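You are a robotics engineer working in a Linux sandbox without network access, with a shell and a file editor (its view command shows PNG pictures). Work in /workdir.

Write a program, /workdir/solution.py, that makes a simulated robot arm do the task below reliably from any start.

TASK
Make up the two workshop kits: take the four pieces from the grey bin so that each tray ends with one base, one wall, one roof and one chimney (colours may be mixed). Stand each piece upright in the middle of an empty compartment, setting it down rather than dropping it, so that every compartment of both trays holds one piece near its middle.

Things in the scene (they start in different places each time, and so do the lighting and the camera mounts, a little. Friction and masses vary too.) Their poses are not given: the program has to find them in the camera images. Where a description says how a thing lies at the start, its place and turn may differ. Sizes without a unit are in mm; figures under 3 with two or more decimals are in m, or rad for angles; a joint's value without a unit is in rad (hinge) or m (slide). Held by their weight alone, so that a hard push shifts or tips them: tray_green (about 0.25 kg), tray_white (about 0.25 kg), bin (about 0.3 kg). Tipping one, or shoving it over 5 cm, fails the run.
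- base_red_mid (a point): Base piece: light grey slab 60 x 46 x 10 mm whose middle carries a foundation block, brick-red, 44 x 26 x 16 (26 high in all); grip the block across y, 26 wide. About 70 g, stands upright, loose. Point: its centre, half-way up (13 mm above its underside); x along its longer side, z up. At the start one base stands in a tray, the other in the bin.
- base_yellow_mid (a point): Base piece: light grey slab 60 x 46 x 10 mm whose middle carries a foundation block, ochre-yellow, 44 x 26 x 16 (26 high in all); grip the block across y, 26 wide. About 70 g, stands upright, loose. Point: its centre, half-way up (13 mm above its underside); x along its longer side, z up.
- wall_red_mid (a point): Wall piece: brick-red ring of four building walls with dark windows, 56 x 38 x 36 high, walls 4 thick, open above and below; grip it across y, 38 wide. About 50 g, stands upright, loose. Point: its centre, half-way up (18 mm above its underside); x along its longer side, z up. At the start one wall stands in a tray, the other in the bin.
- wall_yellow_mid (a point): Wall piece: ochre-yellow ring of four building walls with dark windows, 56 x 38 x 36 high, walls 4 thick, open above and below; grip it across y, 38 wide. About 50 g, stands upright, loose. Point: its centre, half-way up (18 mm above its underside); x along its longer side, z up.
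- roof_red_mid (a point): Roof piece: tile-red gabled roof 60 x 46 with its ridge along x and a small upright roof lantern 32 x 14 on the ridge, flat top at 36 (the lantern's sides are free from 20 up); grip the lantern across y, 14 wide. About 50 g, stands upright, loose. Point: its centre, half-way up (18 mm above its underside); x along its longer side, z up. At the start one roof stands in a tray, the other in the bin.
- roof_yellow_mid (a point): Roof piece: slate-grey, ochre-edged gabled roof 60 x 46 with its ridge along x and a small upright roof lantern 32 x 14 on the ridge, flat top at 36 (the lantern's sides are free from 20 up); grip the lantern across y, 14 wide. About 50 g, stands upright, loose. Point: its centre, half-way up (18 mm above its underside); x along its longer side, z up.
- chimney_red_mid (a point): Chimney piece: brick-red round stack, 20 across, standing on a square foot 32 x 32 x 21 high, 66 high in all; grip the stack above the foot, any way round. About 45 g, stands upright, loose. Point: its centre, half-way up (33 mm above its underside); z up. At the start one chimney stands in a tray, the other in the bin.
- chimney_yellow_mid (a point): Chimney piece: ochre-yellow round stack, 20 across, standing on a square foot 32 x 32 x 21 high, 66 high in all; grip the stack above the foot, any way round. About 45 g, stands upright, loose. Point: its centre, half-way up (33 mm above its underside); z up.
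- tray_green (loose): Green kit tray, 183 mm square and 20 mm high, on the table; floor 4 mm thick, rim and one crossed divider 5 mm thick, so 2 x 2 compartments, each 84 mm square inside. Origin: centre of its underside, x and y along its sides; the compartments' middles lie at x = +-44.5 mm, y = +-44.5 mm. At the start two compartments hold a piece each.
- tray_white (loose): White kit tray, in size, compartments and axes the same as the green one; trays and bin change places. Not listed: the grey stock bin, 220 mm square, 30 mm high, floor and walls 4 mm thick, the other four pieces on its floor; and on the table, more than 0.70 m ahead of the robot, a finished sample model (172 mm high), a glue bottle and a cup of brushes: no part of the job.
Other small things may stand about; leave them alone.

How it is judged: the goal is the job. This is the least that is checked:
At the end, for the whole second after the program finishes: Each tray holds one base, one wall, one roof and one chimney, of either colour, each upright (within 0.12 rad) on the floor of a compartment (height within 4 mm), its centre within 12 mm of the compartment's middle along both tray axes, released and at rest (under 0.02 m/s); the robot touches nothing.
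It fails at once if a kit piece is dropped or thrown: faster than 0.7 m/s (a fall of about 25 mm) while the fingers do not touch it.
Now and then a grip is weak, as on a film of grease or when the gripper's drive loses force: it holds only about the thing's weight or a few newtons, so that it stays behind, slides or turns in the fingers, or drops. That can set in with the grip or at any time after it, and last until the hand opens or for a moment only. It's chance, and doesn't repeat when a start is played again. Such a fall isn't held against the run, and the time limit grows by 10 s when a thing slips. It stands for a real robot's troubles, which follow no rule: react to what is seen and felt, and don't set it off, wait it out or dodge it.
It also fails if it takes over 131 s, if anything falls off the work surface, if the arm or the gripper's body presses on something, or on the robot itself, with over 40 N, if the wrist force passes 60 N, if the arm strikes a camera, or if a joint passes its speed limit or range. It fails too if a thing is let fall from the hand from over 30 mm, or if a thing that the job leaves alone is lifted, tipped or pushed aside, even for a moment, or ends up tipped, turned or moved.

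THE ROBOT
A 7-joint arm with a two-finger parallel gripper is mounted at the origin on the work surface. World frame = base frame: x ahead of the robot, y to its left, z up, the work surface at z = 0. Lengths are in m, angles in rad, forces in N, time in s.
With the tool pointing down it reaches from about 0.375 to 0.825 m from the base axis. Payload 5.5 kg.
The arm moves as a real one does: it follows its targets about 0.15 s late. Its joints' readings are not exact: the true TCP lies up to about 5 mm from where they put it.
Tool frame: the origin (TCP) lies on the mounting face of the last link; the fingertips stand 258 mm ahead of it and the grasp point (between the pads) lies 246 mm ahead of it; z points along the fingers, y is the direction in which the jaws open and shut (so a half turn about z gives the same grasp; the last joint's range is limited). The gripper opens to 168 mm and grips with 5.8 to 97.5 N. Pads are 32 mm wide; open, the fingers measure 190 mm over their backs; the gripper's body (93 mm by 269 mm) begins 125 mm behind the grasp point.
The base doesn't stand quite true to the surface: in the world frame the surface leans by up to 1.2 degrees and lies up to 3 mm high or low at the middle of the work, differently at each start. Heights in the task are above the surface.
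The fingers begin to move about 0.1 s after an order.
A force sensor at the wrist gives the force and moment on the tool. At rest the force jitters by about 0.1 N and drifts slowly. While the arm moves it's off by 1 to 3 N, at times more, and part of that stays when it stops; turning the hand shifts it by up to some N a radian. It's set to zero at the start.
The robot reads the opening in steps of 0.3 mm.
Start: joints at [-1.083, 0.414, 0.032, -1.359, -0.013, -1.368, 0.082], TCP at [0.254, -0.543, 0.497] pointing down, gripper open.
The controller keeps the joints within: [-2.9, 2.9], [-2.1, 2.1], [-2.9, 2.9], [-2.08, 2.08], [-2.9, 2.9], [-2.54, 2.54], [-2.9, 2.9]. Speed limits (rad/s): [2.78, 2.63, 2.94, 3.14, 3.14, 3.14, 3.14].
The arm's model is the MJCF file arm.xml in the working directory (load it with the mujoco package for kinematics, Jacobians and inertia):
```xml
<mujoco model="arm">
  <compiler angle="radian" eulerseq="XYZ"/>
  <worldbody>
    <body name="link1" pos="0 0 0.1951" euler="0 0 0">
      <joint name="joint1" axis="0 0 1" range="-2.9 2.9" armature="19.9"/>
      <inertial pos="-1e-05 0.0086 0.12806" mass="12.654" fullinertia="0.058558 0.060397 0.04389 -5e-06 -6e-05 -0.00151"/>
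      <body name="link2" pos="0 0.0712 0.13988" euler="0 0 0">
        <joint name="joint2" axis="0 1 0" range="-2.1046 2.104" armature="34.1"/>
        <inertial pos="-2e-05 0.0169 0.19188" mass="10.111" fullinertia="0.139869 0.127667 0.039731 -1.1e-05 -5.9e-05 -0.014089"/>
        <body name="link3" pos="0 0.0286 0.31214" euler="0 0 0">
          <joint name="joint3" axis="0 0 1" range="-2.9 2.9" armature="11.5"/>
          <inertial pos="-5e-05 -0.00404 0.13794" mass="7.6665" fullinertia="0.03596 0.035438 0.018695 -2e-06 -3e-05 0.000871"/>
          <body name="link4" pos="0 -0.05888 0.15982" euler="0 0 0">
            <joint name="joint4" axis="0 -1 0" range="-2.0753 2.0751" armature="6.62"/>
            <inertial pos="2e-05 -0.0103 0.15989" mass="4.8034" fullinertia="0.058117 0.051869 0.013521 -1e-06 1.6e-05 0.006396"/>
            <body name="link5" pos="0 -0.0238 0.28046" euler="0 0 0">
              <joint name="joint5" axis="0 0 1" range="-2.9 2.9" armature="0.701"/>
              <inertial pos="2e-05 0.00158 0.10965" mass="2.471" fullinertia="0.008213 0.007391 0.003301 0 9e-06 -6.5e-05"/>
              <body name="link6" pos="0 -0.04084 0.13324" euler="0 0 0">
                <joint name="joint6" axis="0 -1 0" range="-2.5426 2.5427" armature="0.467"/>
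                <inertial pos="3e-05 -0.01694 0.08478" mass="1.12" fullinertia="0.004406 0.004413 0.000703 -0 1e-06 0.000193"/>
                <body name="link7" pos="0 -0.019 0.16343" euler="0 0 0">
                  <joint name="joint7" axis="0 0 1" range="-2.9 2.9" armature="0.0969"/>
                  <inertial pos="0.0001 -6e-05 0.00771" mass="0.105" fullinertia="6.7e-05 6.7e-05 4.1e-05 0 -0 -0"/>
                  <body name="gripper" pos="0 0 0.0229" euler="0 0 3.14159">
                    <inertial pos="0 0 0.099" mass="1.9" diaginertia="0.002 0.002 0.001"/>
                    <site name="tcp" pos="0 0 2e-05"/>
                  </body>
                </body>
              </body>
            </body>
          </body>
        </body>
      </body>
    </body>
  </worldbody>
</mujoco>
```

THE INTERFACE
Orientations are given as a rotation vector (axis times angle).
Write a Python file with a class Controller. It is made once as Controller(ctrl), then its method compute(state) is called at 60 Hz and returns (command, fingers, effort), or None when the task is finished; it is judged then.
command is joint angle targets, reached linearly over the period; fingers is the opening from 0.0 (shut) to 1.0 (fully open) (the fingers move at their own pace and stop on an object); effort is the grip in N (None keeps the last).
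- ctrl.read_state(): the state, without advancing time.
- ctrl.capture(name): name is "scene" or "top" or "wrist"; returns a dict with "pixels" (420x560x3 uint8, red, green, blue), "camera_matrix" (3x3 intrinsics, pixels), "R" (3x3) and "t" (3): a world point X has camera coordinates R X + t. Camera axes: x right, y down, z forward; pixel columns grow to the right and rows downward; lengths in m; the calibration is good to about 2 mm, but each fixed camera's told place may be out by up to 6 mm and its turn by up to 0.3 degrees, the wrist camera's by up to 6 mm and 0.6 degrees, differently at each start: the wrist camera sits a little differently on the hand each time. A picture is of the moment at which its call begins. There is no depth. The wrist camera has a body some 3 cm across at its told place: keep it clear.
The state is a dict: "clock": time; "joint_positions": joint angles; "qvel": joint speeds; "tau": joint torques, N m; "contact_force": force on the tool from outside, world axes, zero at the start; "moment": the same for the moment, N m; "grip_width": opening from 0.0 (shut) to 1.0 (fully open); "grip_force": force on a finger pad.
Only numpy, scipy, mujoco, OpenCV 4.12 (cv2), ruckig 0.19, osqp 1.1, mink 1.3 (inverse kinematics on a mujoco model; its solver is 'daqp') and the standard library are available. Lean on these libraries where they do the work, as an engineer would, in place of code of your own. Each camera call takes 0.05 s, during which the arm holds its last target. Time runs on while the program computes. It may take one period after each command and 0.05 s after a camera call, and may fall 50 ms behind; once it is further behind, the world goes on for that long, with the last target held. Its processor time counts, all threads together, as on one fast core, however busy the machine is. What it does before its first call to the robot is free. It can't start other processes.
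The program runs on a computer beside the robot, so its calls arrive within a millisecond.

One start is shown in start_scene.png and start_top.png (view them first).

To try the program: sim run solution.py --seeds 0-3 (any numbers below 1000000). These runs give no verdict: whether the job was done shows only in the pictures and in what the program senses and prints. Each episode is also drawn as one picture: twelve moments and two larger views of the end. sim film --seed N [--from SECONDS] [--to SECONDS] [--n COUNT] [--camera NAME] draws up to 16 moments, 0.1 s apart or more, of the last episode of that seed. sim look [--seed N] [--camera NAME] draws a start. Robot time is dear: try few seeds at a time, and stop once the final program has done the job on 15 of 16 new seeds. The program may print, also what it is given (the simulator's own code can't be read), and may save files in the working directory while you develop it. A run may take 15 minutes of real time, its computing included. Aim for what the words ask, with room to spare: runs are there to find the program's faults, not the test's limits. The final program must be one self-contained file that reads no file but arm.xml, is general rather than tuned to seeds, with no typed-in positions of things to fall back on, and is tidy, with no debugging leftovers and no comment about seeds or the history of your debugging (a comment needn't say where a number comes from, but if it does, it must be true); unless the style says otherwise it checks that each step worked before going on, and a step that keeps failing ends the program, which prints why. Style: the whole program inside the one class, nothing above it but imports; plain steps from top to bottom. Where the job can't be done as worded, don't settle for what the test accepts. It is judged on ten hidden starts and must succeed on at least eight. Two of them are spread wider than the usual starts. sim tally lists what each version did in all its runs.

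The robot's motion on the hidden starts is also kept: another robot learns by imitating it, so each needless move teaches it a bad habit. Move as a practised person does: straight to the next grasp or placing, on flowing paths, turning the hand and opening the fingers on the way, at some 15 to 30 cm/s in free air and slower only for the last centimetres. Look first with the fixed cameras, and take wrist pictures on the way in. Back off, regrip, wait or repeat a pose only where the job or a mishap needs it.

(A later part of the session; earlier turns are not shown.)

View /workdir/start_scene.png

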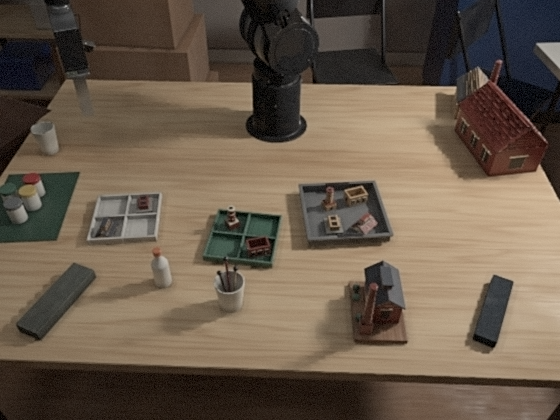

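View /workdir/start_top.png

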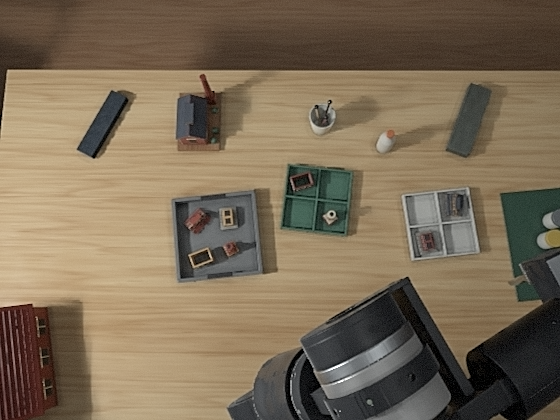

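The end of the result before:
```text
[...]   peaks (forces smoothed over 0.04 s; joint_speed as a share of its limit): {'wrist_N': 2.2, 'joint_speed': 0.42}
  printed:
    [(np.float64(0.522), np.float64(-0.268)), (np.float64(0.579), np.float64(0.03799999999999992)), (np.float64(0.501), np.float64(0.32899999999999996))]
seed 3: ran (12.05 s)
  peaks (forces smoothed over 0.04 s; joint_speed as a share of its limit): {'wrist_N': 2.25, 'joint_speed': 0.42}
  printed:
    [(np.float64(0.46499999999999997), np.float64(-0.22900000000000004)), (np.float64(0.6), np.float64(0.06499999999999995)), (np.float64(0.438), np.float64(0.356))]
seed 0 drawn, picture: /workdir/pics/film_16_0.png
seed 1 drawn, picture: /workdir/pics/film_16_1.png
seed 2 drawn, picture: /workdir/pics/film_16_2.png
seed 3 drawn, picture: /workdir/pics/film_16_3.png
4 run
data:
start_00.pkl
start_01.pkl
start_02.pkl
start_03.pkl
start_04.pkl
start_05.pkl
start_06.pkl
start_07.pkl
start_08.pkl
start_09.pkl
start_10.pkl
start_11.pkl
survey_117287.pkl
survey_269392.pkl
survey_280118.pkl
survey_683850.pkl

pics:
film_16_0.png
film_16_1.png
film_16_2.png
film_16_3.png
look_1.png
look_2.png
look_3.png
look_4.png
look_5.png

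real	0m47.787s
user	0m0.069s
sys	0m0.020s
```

```bash
cd /workdir; python -c "
import cv2,numpy as np,pickle,glob
for j,f in enumerate(sorted(glob.glob('data/survey*'))):
  p,l=pickle.load(open(f,'rb'))
  a=[x['pixels'][:,:,::-1] for x in p[3:15]]
  cv2.imwrite(f's{j}.png',np.vstack([np.hstack(a[i:i+4]) for i in range(0,12,4)]))
"
```

View /workdir/s0.png

View /workdir/pics/film_16_0.png

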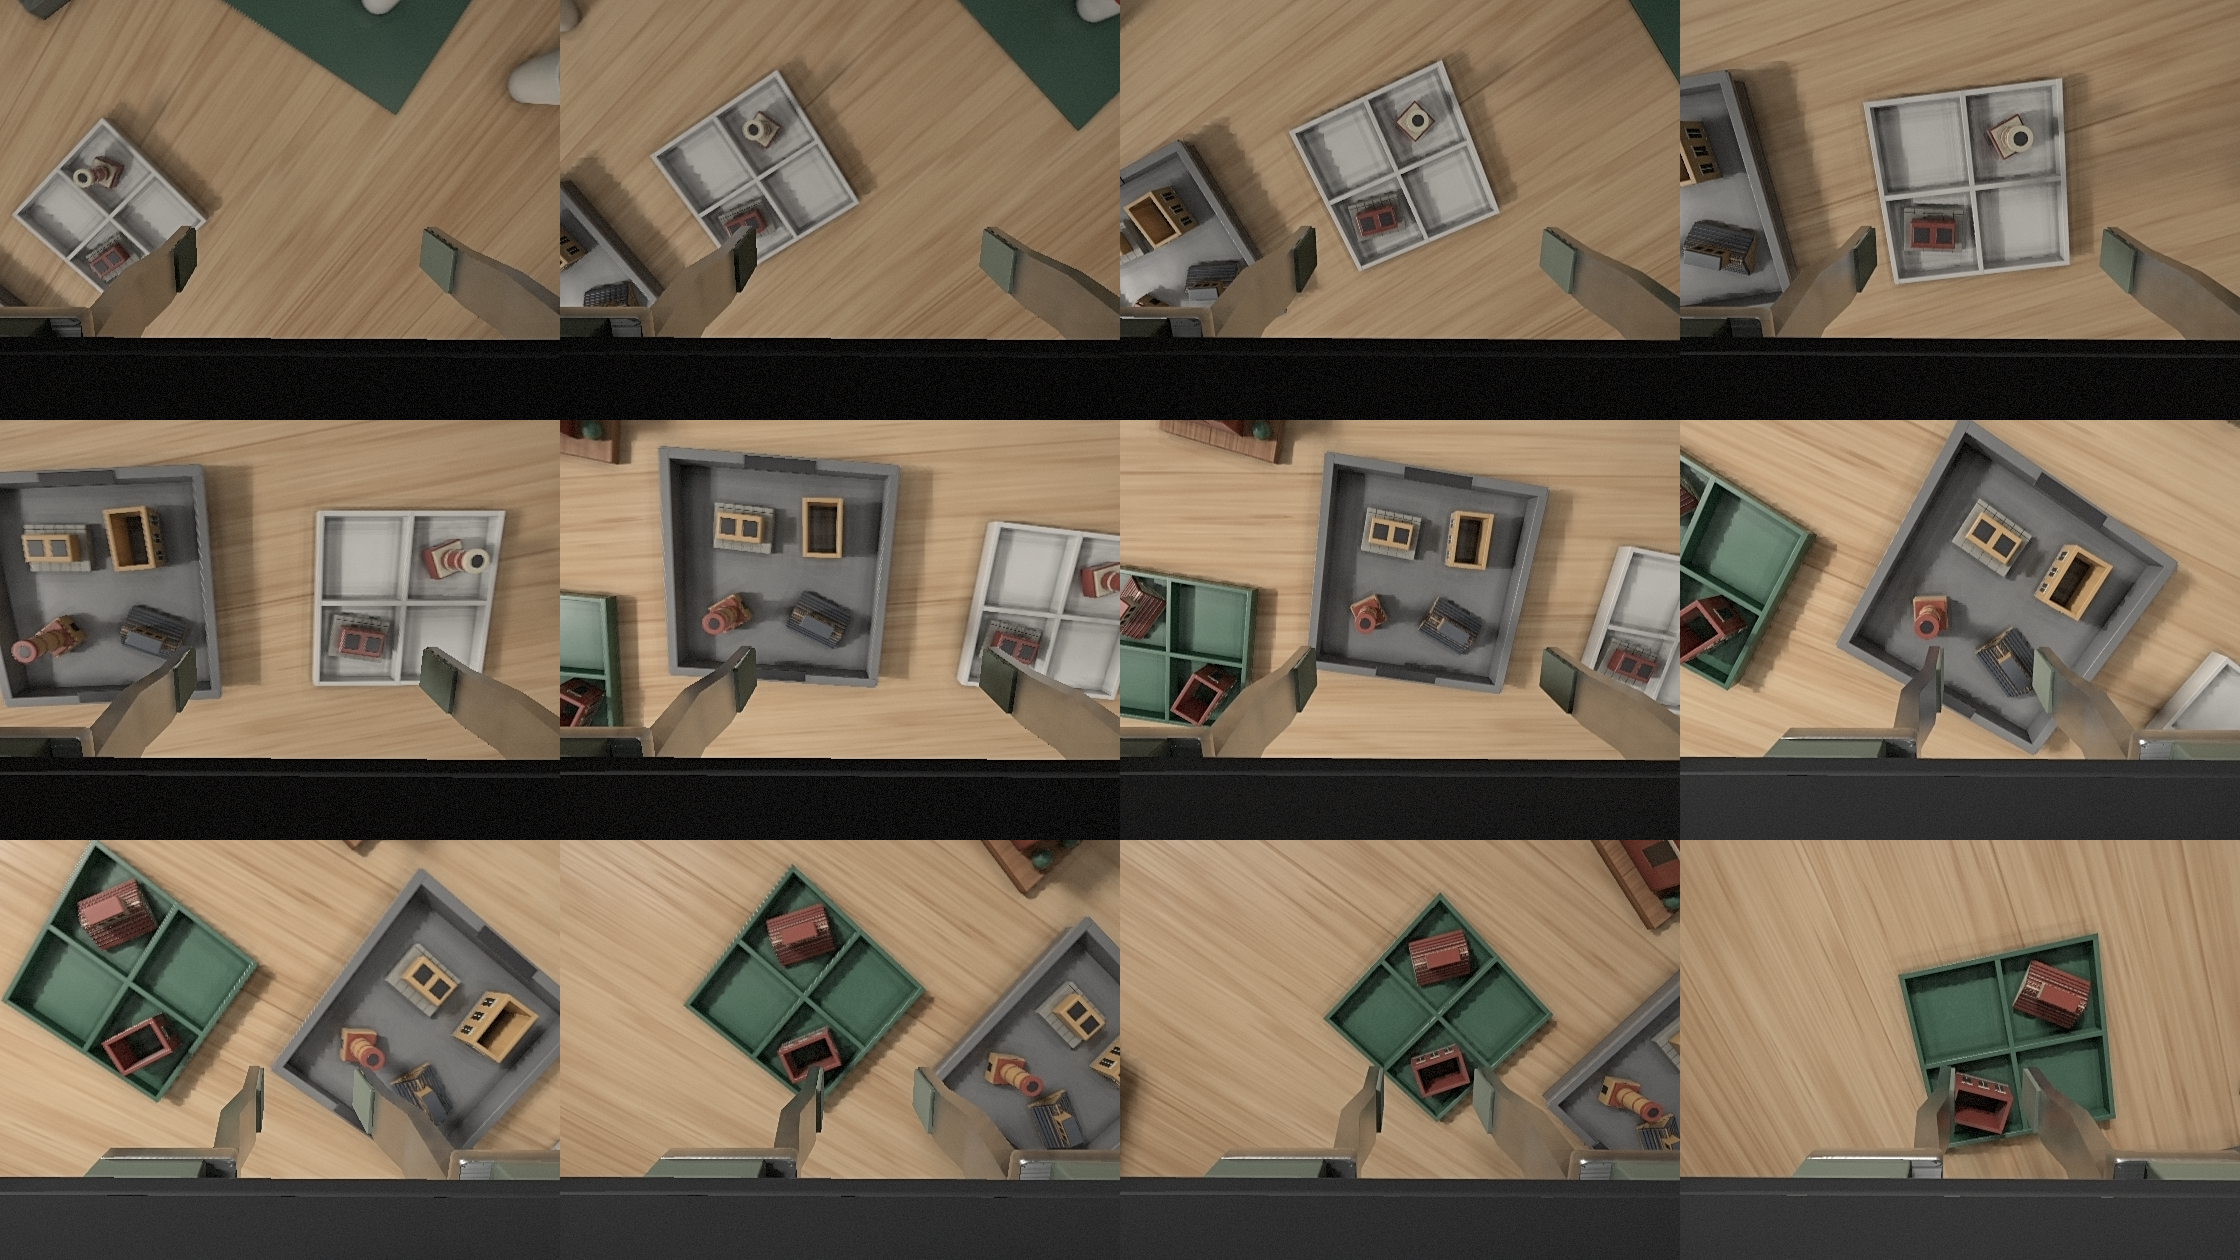

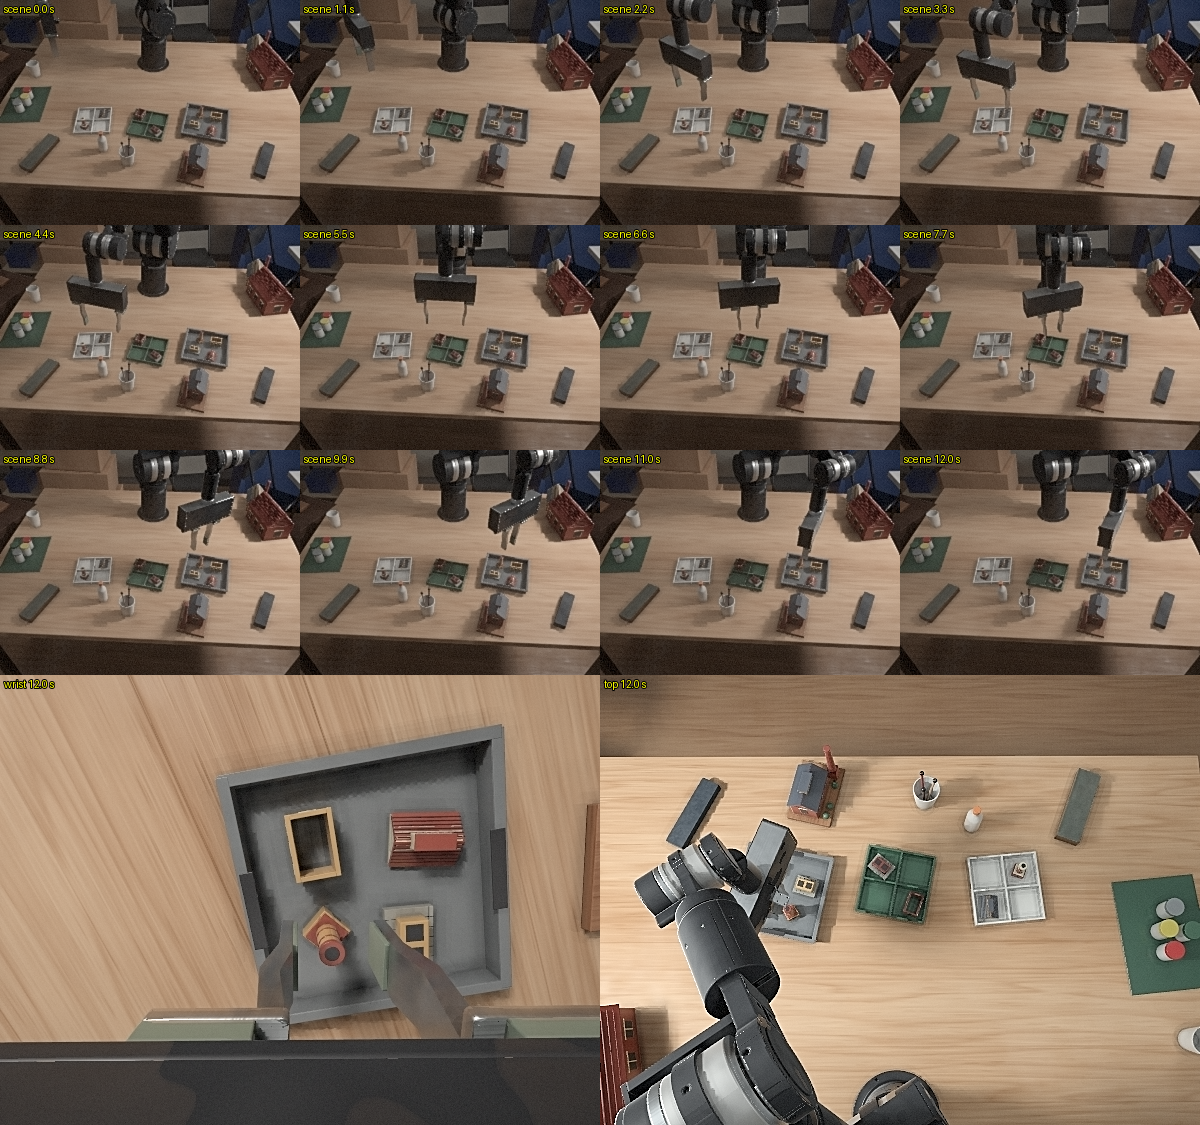

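```bash
cd /workdir; cat > z.py <<'E'
import cv2,numpy as np,pickle,glob
S=[pickle.load(open(f,'rb')) for f in sorted(glob.glob('data/survey*'))]
p=S[0][0]
def cr(i,x,y,w=280,h=210,k=4): return cv2.resize(p[i]['pixels'][y:y+h,x:x+w,::-1],None,fx=k,fy=k,interpolation=cv2.INTER_CUBIC)
cv2.imwrite('m.png',np.vstack([np.hstack([cr(10,190,70),cr(7,0,70)]),np.hstack([cr(11,20,20),cr(6,170,80)])]))
rows=[]
for p,l in S:
    im=p[2]['pixels'][:,:,::-1].copy(); c=p[2]
    import mujoco
    m=mujoco.MjModel.from_xml_path('arm.xml');D=mujoco.MjData(m);D.qpos[:]=c['state']['joint_positions'];mujoco.mj_kinematics(m,D)
    Rt=D.site_xmat[0].reshape(3,3)
    big=cv2.resize(im,None,fx=7,fy=7,interpolation=cv2.INTER_CUBIC)
    for sy in(-1,1):
      for x in(-.016,.016):
        for z in(.234,.258):
          u=c['camera_matrix']@(c['R']@(Rt@[x,sy*.084,z]+D.site_xpos[0])+c['t']);u=u[:2]/u[2]
          cv2.circle(big,tuple(((u+.5)*7).astype(int).tolist()),3,(0,0,255),-1)
    rows.append(np.vstack([big[215*7:305*7,150*7:220*7],big[215*7:305*7,400*7:470*7]]))
cv2.imwrite('m2.png',np.hstack(rows))
E
python z.py
```

View /workdir/m.png

View /workdir/m2.png

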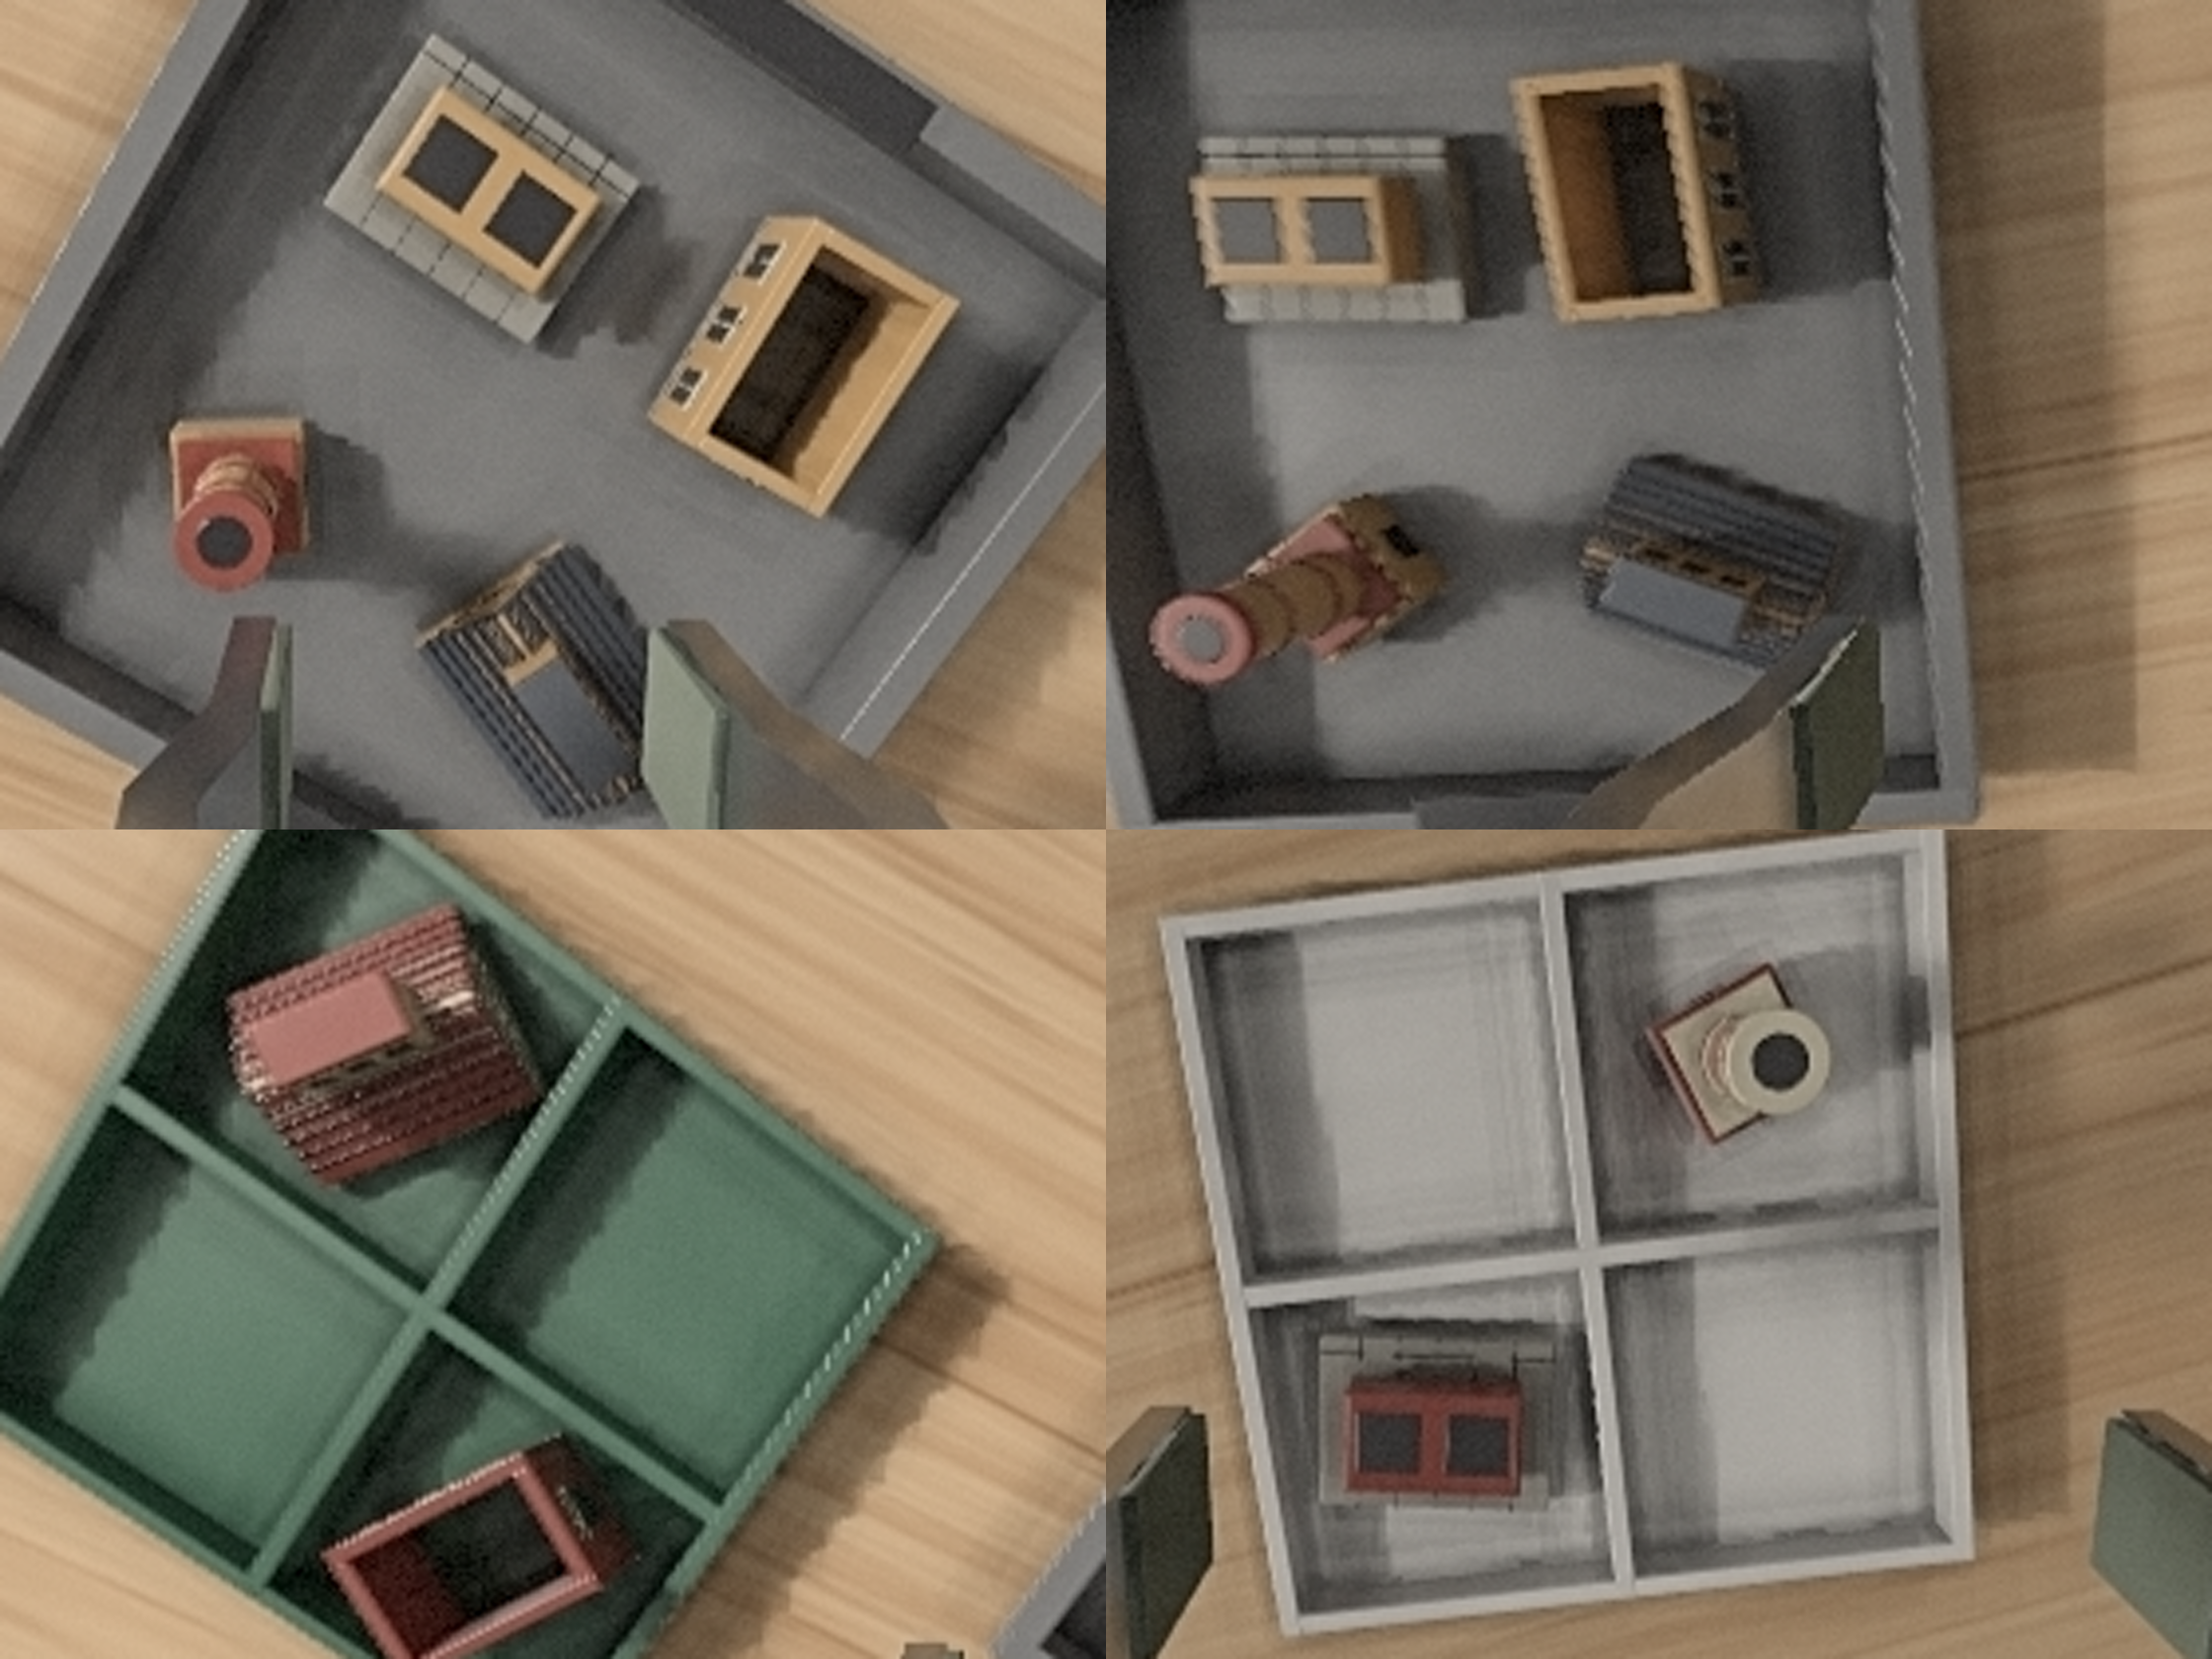

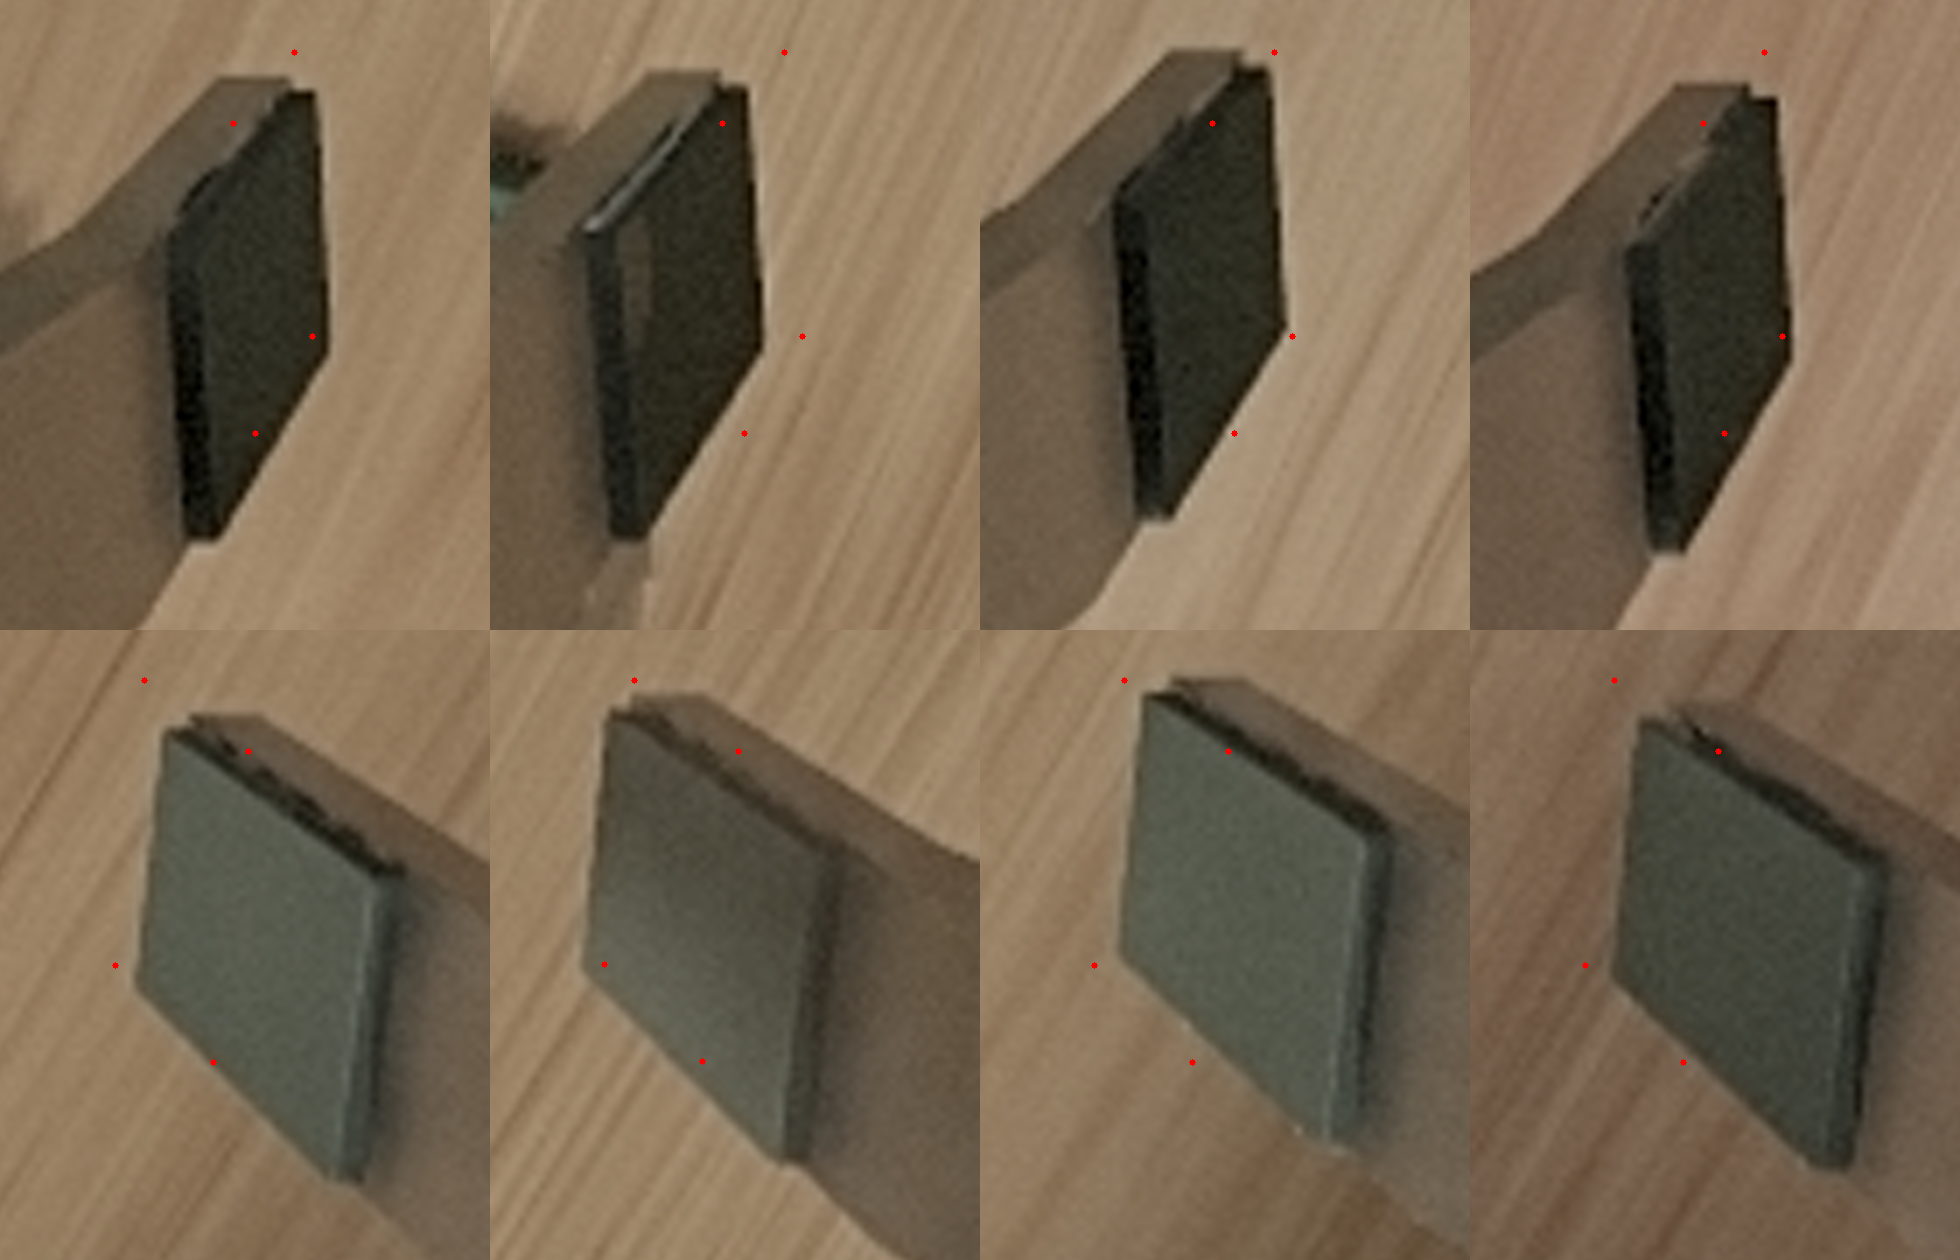

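```bash
cd /workdir; cat > lib.py <<'E'
import cv2,numpy as np,pickle,glob,mujoco
from scipy.spatial.transform import Rotation as Rot
np.set_printoptions(precision=4,suppress=True,linewidth=170)
m=mujoco.MjModel.from_xml_path('arm.xml');D=mujoco.MjData(m)
def fk(q):
    D.qpos[:]=q;mujoco.mj_kinematics(m,D);T=np.eye(4);T[:3,:3]=D.site_xmat[0].reshape(3,3);T[:3,3]=D.site_xpos[0];return T
def surveys(): return [pickle.load(open(f,'rb')) for f in sorted(glob.glob('data/survey*'))]
def starts(): return [pickle.load(open(f,'rb')) for f in sorted(glob.glob('data/start_*'))]
def tile(a,n,name='m.png'):
    a=list(a)
    while len(a)%n:a.append(a[0]*0)
    cv2.imwrite(name,np.vstack([np.hstack(a[i:i+n]) for i in range(0,len(a),n)])[...,::-1])
E
cat > z.py <<'E'
from lib import *
p,l=surveys()[0]
t=np.array([s['clock'] for s,q,f in l]);Q=np.array([s['joint_positions'] for s,q,f in l]);C=np.array([q for s,q,f in l]);V=np.array([s['qvel'] for s,q,f in l])
for i in list(range(0,20,2))+list(range(54,100))+list(range(112,140,3)): print('%.3f'%t[i],'%.4f %.4f v %.3f'%(C[i,0],Q[i,0],V[i,0]), l[i][0]['contact_force'], (fk(Q[i])-fk(C[i]))[:3,3]*1000)
W=np.array([s['grip_width'] for s,q,f in l]);i=np.argmax([f<1 for s,q,f in l]);print(W[i:i+60:3]*168)
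# pads rectified on the plane of their faces
out=[]
for d in starts():
    c=d['wrist'];T=fk(d['state']['joint_positions']);P=c['camera_matrix']@np.c_[c['R'],c['t']]@T
    for y in(-.084,.084):
        H=P@np.array([[0,-.0002,.025],[0,0,y],[.0002,0,.2],[0,0,1]])
        w=cv2.warpPerspective(c['pixels'],H,(400,250),flags=cv2.WARP_INVERSE_MAP|2)
        for z in(.214,.258): cv2.line(w,(int((z-.2)/.0002),0),(int((z-.2)/.0002),250),(255,0,0))
        for x in(45,205): cv2.line(w,(0,x),(400,x),(255,0,0))
        out.append(w)
tile(out,4)
E
python z.py
```

View /workdir/m.png

```text
0.000 -1.0835 -1.0835 v 0.001 [0. 0. 0.] [0.0466 0.0302 0.0045]
0.183 -1.0835 -1.0835 v 0.002 [-0.0729 -0.1239  0.0931] [-0.0218 -0.01    0.0179]
0.217 -1.0832 -1.0835 v 0.002 [-0.0234  0.0752  0.0517] [-0.1261 -0.151   0.0816]
0.250 -1.0826 -1.0835 v 0.000 [-0.0262 -0.1112  0.0015] [-0.379  -0.474   0.1585]
0.283 -1.0815 -1.0835 v -0.000 [-0.1116 -0.0076 -0.1192] [-0.8238 -1.0183  0.2996]
0.317 -1.0800 -1.0835 v -0.001 [ 0.0566 -0.0876 -0.0763] [-1.4542 -1.8161  0.546 ]
0.350 -1.0778 -1.0835 v -0.001 [-0.0394 -0.1974 -0.2118] [-2.3514 -2.9175  0.8623]
0.383 -1.0749 -1.0835 v 0.000 [-0.2868 -0.2275 -0.2702] [-3.4911 -4.3433  1.4562]
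0.417 -1.0713 -1.0832 v 0.015 [-0.4983 -0.039   0.0483] [-4.8466 -6.0222  2.2213]
0.450 -1.0670 -1.0824 v 0.033 [-0.4372 -0.7153  0.175 ] [-6.2674 -7.8817  2.9552]
1.050 -0.8362 -0.9194 v 0.500 [-0.2204 -0.8863  0.4039] [-29.479  -37.3926  11.169 ]
1.067 -0.8264 -0.9110 v 0.511 [-0.2562 -1.111   0.9128] [-29.8515 -37.8228  11.3206]
1.083 -0.8166 -0.9024 v 0.520 [ 0.0502 -1.1851 -0.1821] [-30.1453 -38.199   11.4501]
1.100 -0.8067 -0.8936 v 0.531 [ 0.0433 -0.5389  0.6522] [-30.4242 -38.5575  11.5964]
1.117 -0.7967 -0.8847 v 0.540 [ 0.2692 -0.2063  0.5874] [-30.6428 -38.8562  11.7427]
1.133 -0.7867 -0.8756 v 0.547 [-0.0783 -1.0572  1.0995] [-30.8802 -39.1205  11.8374]
1.150 -0.7767 -0.8664 v 0.558 [-0.3851 -0.848   1.4939] [-31.0282 -39.3237  11.9463]
1.217 -0.7666 -0.8290 v 0.532 [ 0.7611  0.6061 -0.4558] [-21.4856 -27.144    8.6686]
1.233 -0.7566 -0.8204 v 0.493 [ 1.4051  1.6096 -0.5066] [-21.9412 -27.5686   8.87  ]
1.250 -0.7465 -0.8125 v 0.458 [ 1.3474  1.8844 -1.2623] [-22.6699 -28.3261   9.1971]
1.267 -0.7365 -0.8051 v 0.433 [-0.4053  1.1976 -0.2576] [-23.5421 -29.3162   9.5747]
1.283 -0.7265 -0.7980 v 0.417 [ 0.2267 -0.3092 -0.1629] [-24.4928 -30.4827   9.9992]
1.300 -0.7166 -0.7911 v 0.417 [-0.0466 -0.8705 -0.2395] [-25.4704 -31.7677  10.4132]
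1.317 -0.7068 -0.7841 v 0.425 [-0.8324 -1.377  -0.2027] [-26.3222 -32.9367  10.783 ]
1.333 -0.6970 -0.7769 v 0.436 [-0.3171 -1.4357 -0.9372] [-27.0995 -34.0579  11.0772]
1.350 -0.6873 -0.7695 v 0.455 [-1.557  -1.0094 -0.7132] [-27.8096 -35.0158  11.3199]
1.367 -0.6777 -0.7618 v 0.476 [-0.9781 -1.3949 -1.0202] [-28.3298 -35.7732  11.5089]
1.383 -0.6682 -0.7537 v 0.494 [-0.5436 -1.4133 -1.1052] [-28.7558 -36.3532  11.5949]
1.400 -0.6588 -0.7453 v 0.514 [ 0.4144 -1.8361 -1.1557] [-28.9876 -36.7279  11.652 ]
1.417 -0.6496 -0.7366 v 0.530 [ 0.4405 -1.5106 -2.0378] [-29.1743 -36.9181  11.6245]
1.433 -0.6405 -0.7276 v 0.543 [ 0.1027 -0.668  -1.2527] [-29.1823 -36.9306  11.5485]
1.450 -0.6316 -0.7185 v 0.553 [-0.0318  0.2561 -1.3052] [-29.0966 -36.7859  11.4544]
1.467 -0.6229 -0.7092 v 0.561 [ 0.3804  0.3858 -1.3211] [-28.8914 -36.483   11.3597]
1.483 -0.6143 -0.6998 v 0.565 [ 0.8975  0.0442 -1.5679] [-28.6396 -36.1123  11.2081]
1.500 -0.6059 -0.6903 v 0.568 [ 0.9012 -0.3625 -1.3337] [-28.2945 -35.6175  11.0866]
1.517 -0.5978 -0.6808 v 0.570 [ 1.2824  1.0312 -1.5754] [-27.9103 -35.0487  10.9745]
1.533 -0.5898 -0.6713 v 0.567 [ 0.7475  1.1928 -2.0465] [-27.4496 -34.3763  10.922 ]
1.550 -0.5820 -0.6619 v 0.561 [ 0.7088  1.3317 -1.3165] [-26.9345 -33.6117  10.8923]
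1.567 -0.5745 -0.6526 v 0.555 [-0.2206  1.5296 -0.5165] [-26.4263 -32.851   10.9091]
1.583 -0.5672 -0.6435 v 0.548 [ 0.3286  2.1856 -0.5808] [-25.8689 -32.0212  10.9832]
1.600 -0.5602 -0.6344 v 0.537 [ 0.7414  1.9785 -0.905 ] [-25.2914 -31.1374  11.038 ]
1.667 -0.5533 -0.6005 v 0.456 [ 1.0299  2.8268 -0.8513] [-16.5311 -19.5702   9.1155]
1.683 -0.5468 -0.5932 v 0.415 [ 2.101   2.4795 -0.8972] [-16.3892 -19.2227   9.2598]
1.700 -0.5404 -0.5866 v 0.378 [ 1.8027  2.01   -0.78  ] [-16.3934 -19.0618   9.424 ]
1.717 -0.5344 -0.5805 v 0.345 [ 1.2589  1.4713 -1.0677] [-16.4733 -19.0849   9.5551]
1.733 -0.5286 -0.5750 v 0.324 [ 0.6792  1.3015 -0.3602] [-16.6278 -19.1751   9.7228]
1.750 -0.5230 -0.5697 v 0.313 [ 0.3298  0.4633 -0.2606] [-16.7732 -19.296    9.802 ]
1.767 -0.5177 -0.5645 v 0.305 [ 0.6041  0.216  -0.3565] [-16.8224 -19.3741   9.8987]
1.783 -0.5127 -0.5594 v 0.304 [ 0.1816  0.8496 -0.4052] [-16.8075 -19.3798   9.9005]
1.800 -0.5079 -0.5544 v 0.308 [-0.1649  0.5767 -0.0471] [-16.7309 -19.2771   9.8601]
1.817 -0.5034 -0.5492 v 0.307 [ 0.5494  1.1042 -0.5627] [-16.4944 -19.0325   9.8035]
1.833 -0.4992 -0.5441 v 0.310 [ 0.8102  0.4202 -0.3295] [-16.228  -18.6904   9.6547]
1.850 -0.4952 -0.5389 v 0.311 [ 0.3505  0.688  -0.3413] [-15.8082 -18.1886   9.4901]
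1.867 -0.4915 -0.5337 v 0.311 [0.4002 0.2675 0.0224] [-15.319  -17.5808   9.2313]
1.883 -0.4880 -0.5285 v 0.310 [0.4695 0.6829 0.7605] [-14.7319 -16.8559   9.0146]
1.900 -0.4848 -0.5234 v 0.303 [-0.0411  0.5651  1.17  ] [-14.1168 -16.0709   8.7306]
2.117 -0.4634 -0.4749 v 0.123 [ 0.7144  1.7954 -0.6314] [-4.822  -4.5864  3.1531]
2.167 -0.4625 -0.4697 v 0.082 [ 0.4729  1.5216 -0.1331] [-3.2977 -2.7564  1.8022]
2.217 -0.4623 -0.4663 v 0.051 [ 0.475   1.5787 -0.4391] [-2.159  -1.4178  0.7645]
2.267 -0.4623 -0.4645 v 0.025 [ 0.5662  1.0639 -0.2424] [-1.4837 -0.6507  0.1129]
2.317 -0.4623 -0.4637 v 0.008 [ 0.1938  0.959  -0.0725] [-1.1773 -0.3257 -0.2881]
2.367 -0.4623 -0.4636 v 0.000 [0.0664 0.9171 0.1105] [-1.0941 -0.3154 -0.419 ]
2.417 -0.4623 -0.4636 v -0.000 [-0.0814  0.8033  0.1014] [-1.0447 -0.3061 -0.4252]
2.467 -0.4623 -0.4636 v -0.000 [0.1018 0.7165 0.0706] [-1.0615 -0.3218 -0.4273]
2.567 -0.4622 -0.4636 v -0.001 [0.1787 0.5847 0.0994] [-1.0568 -0.3279 -0.3941]
2.617 -0.4622 -0.4637 v 0.002 [0.1067 0.838  0.0455] [-1.1548 -0.3361  0.1545]
[168.0401 168.0401 168.0401 163.271  154.5744 144.1947 133.5344 122.5935 111.6527 100.7118  89.771   78.8302  71.2557  68.7309  67.6088  67.3282  67.3282  67.3282
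  67.3282  67.3282]
```

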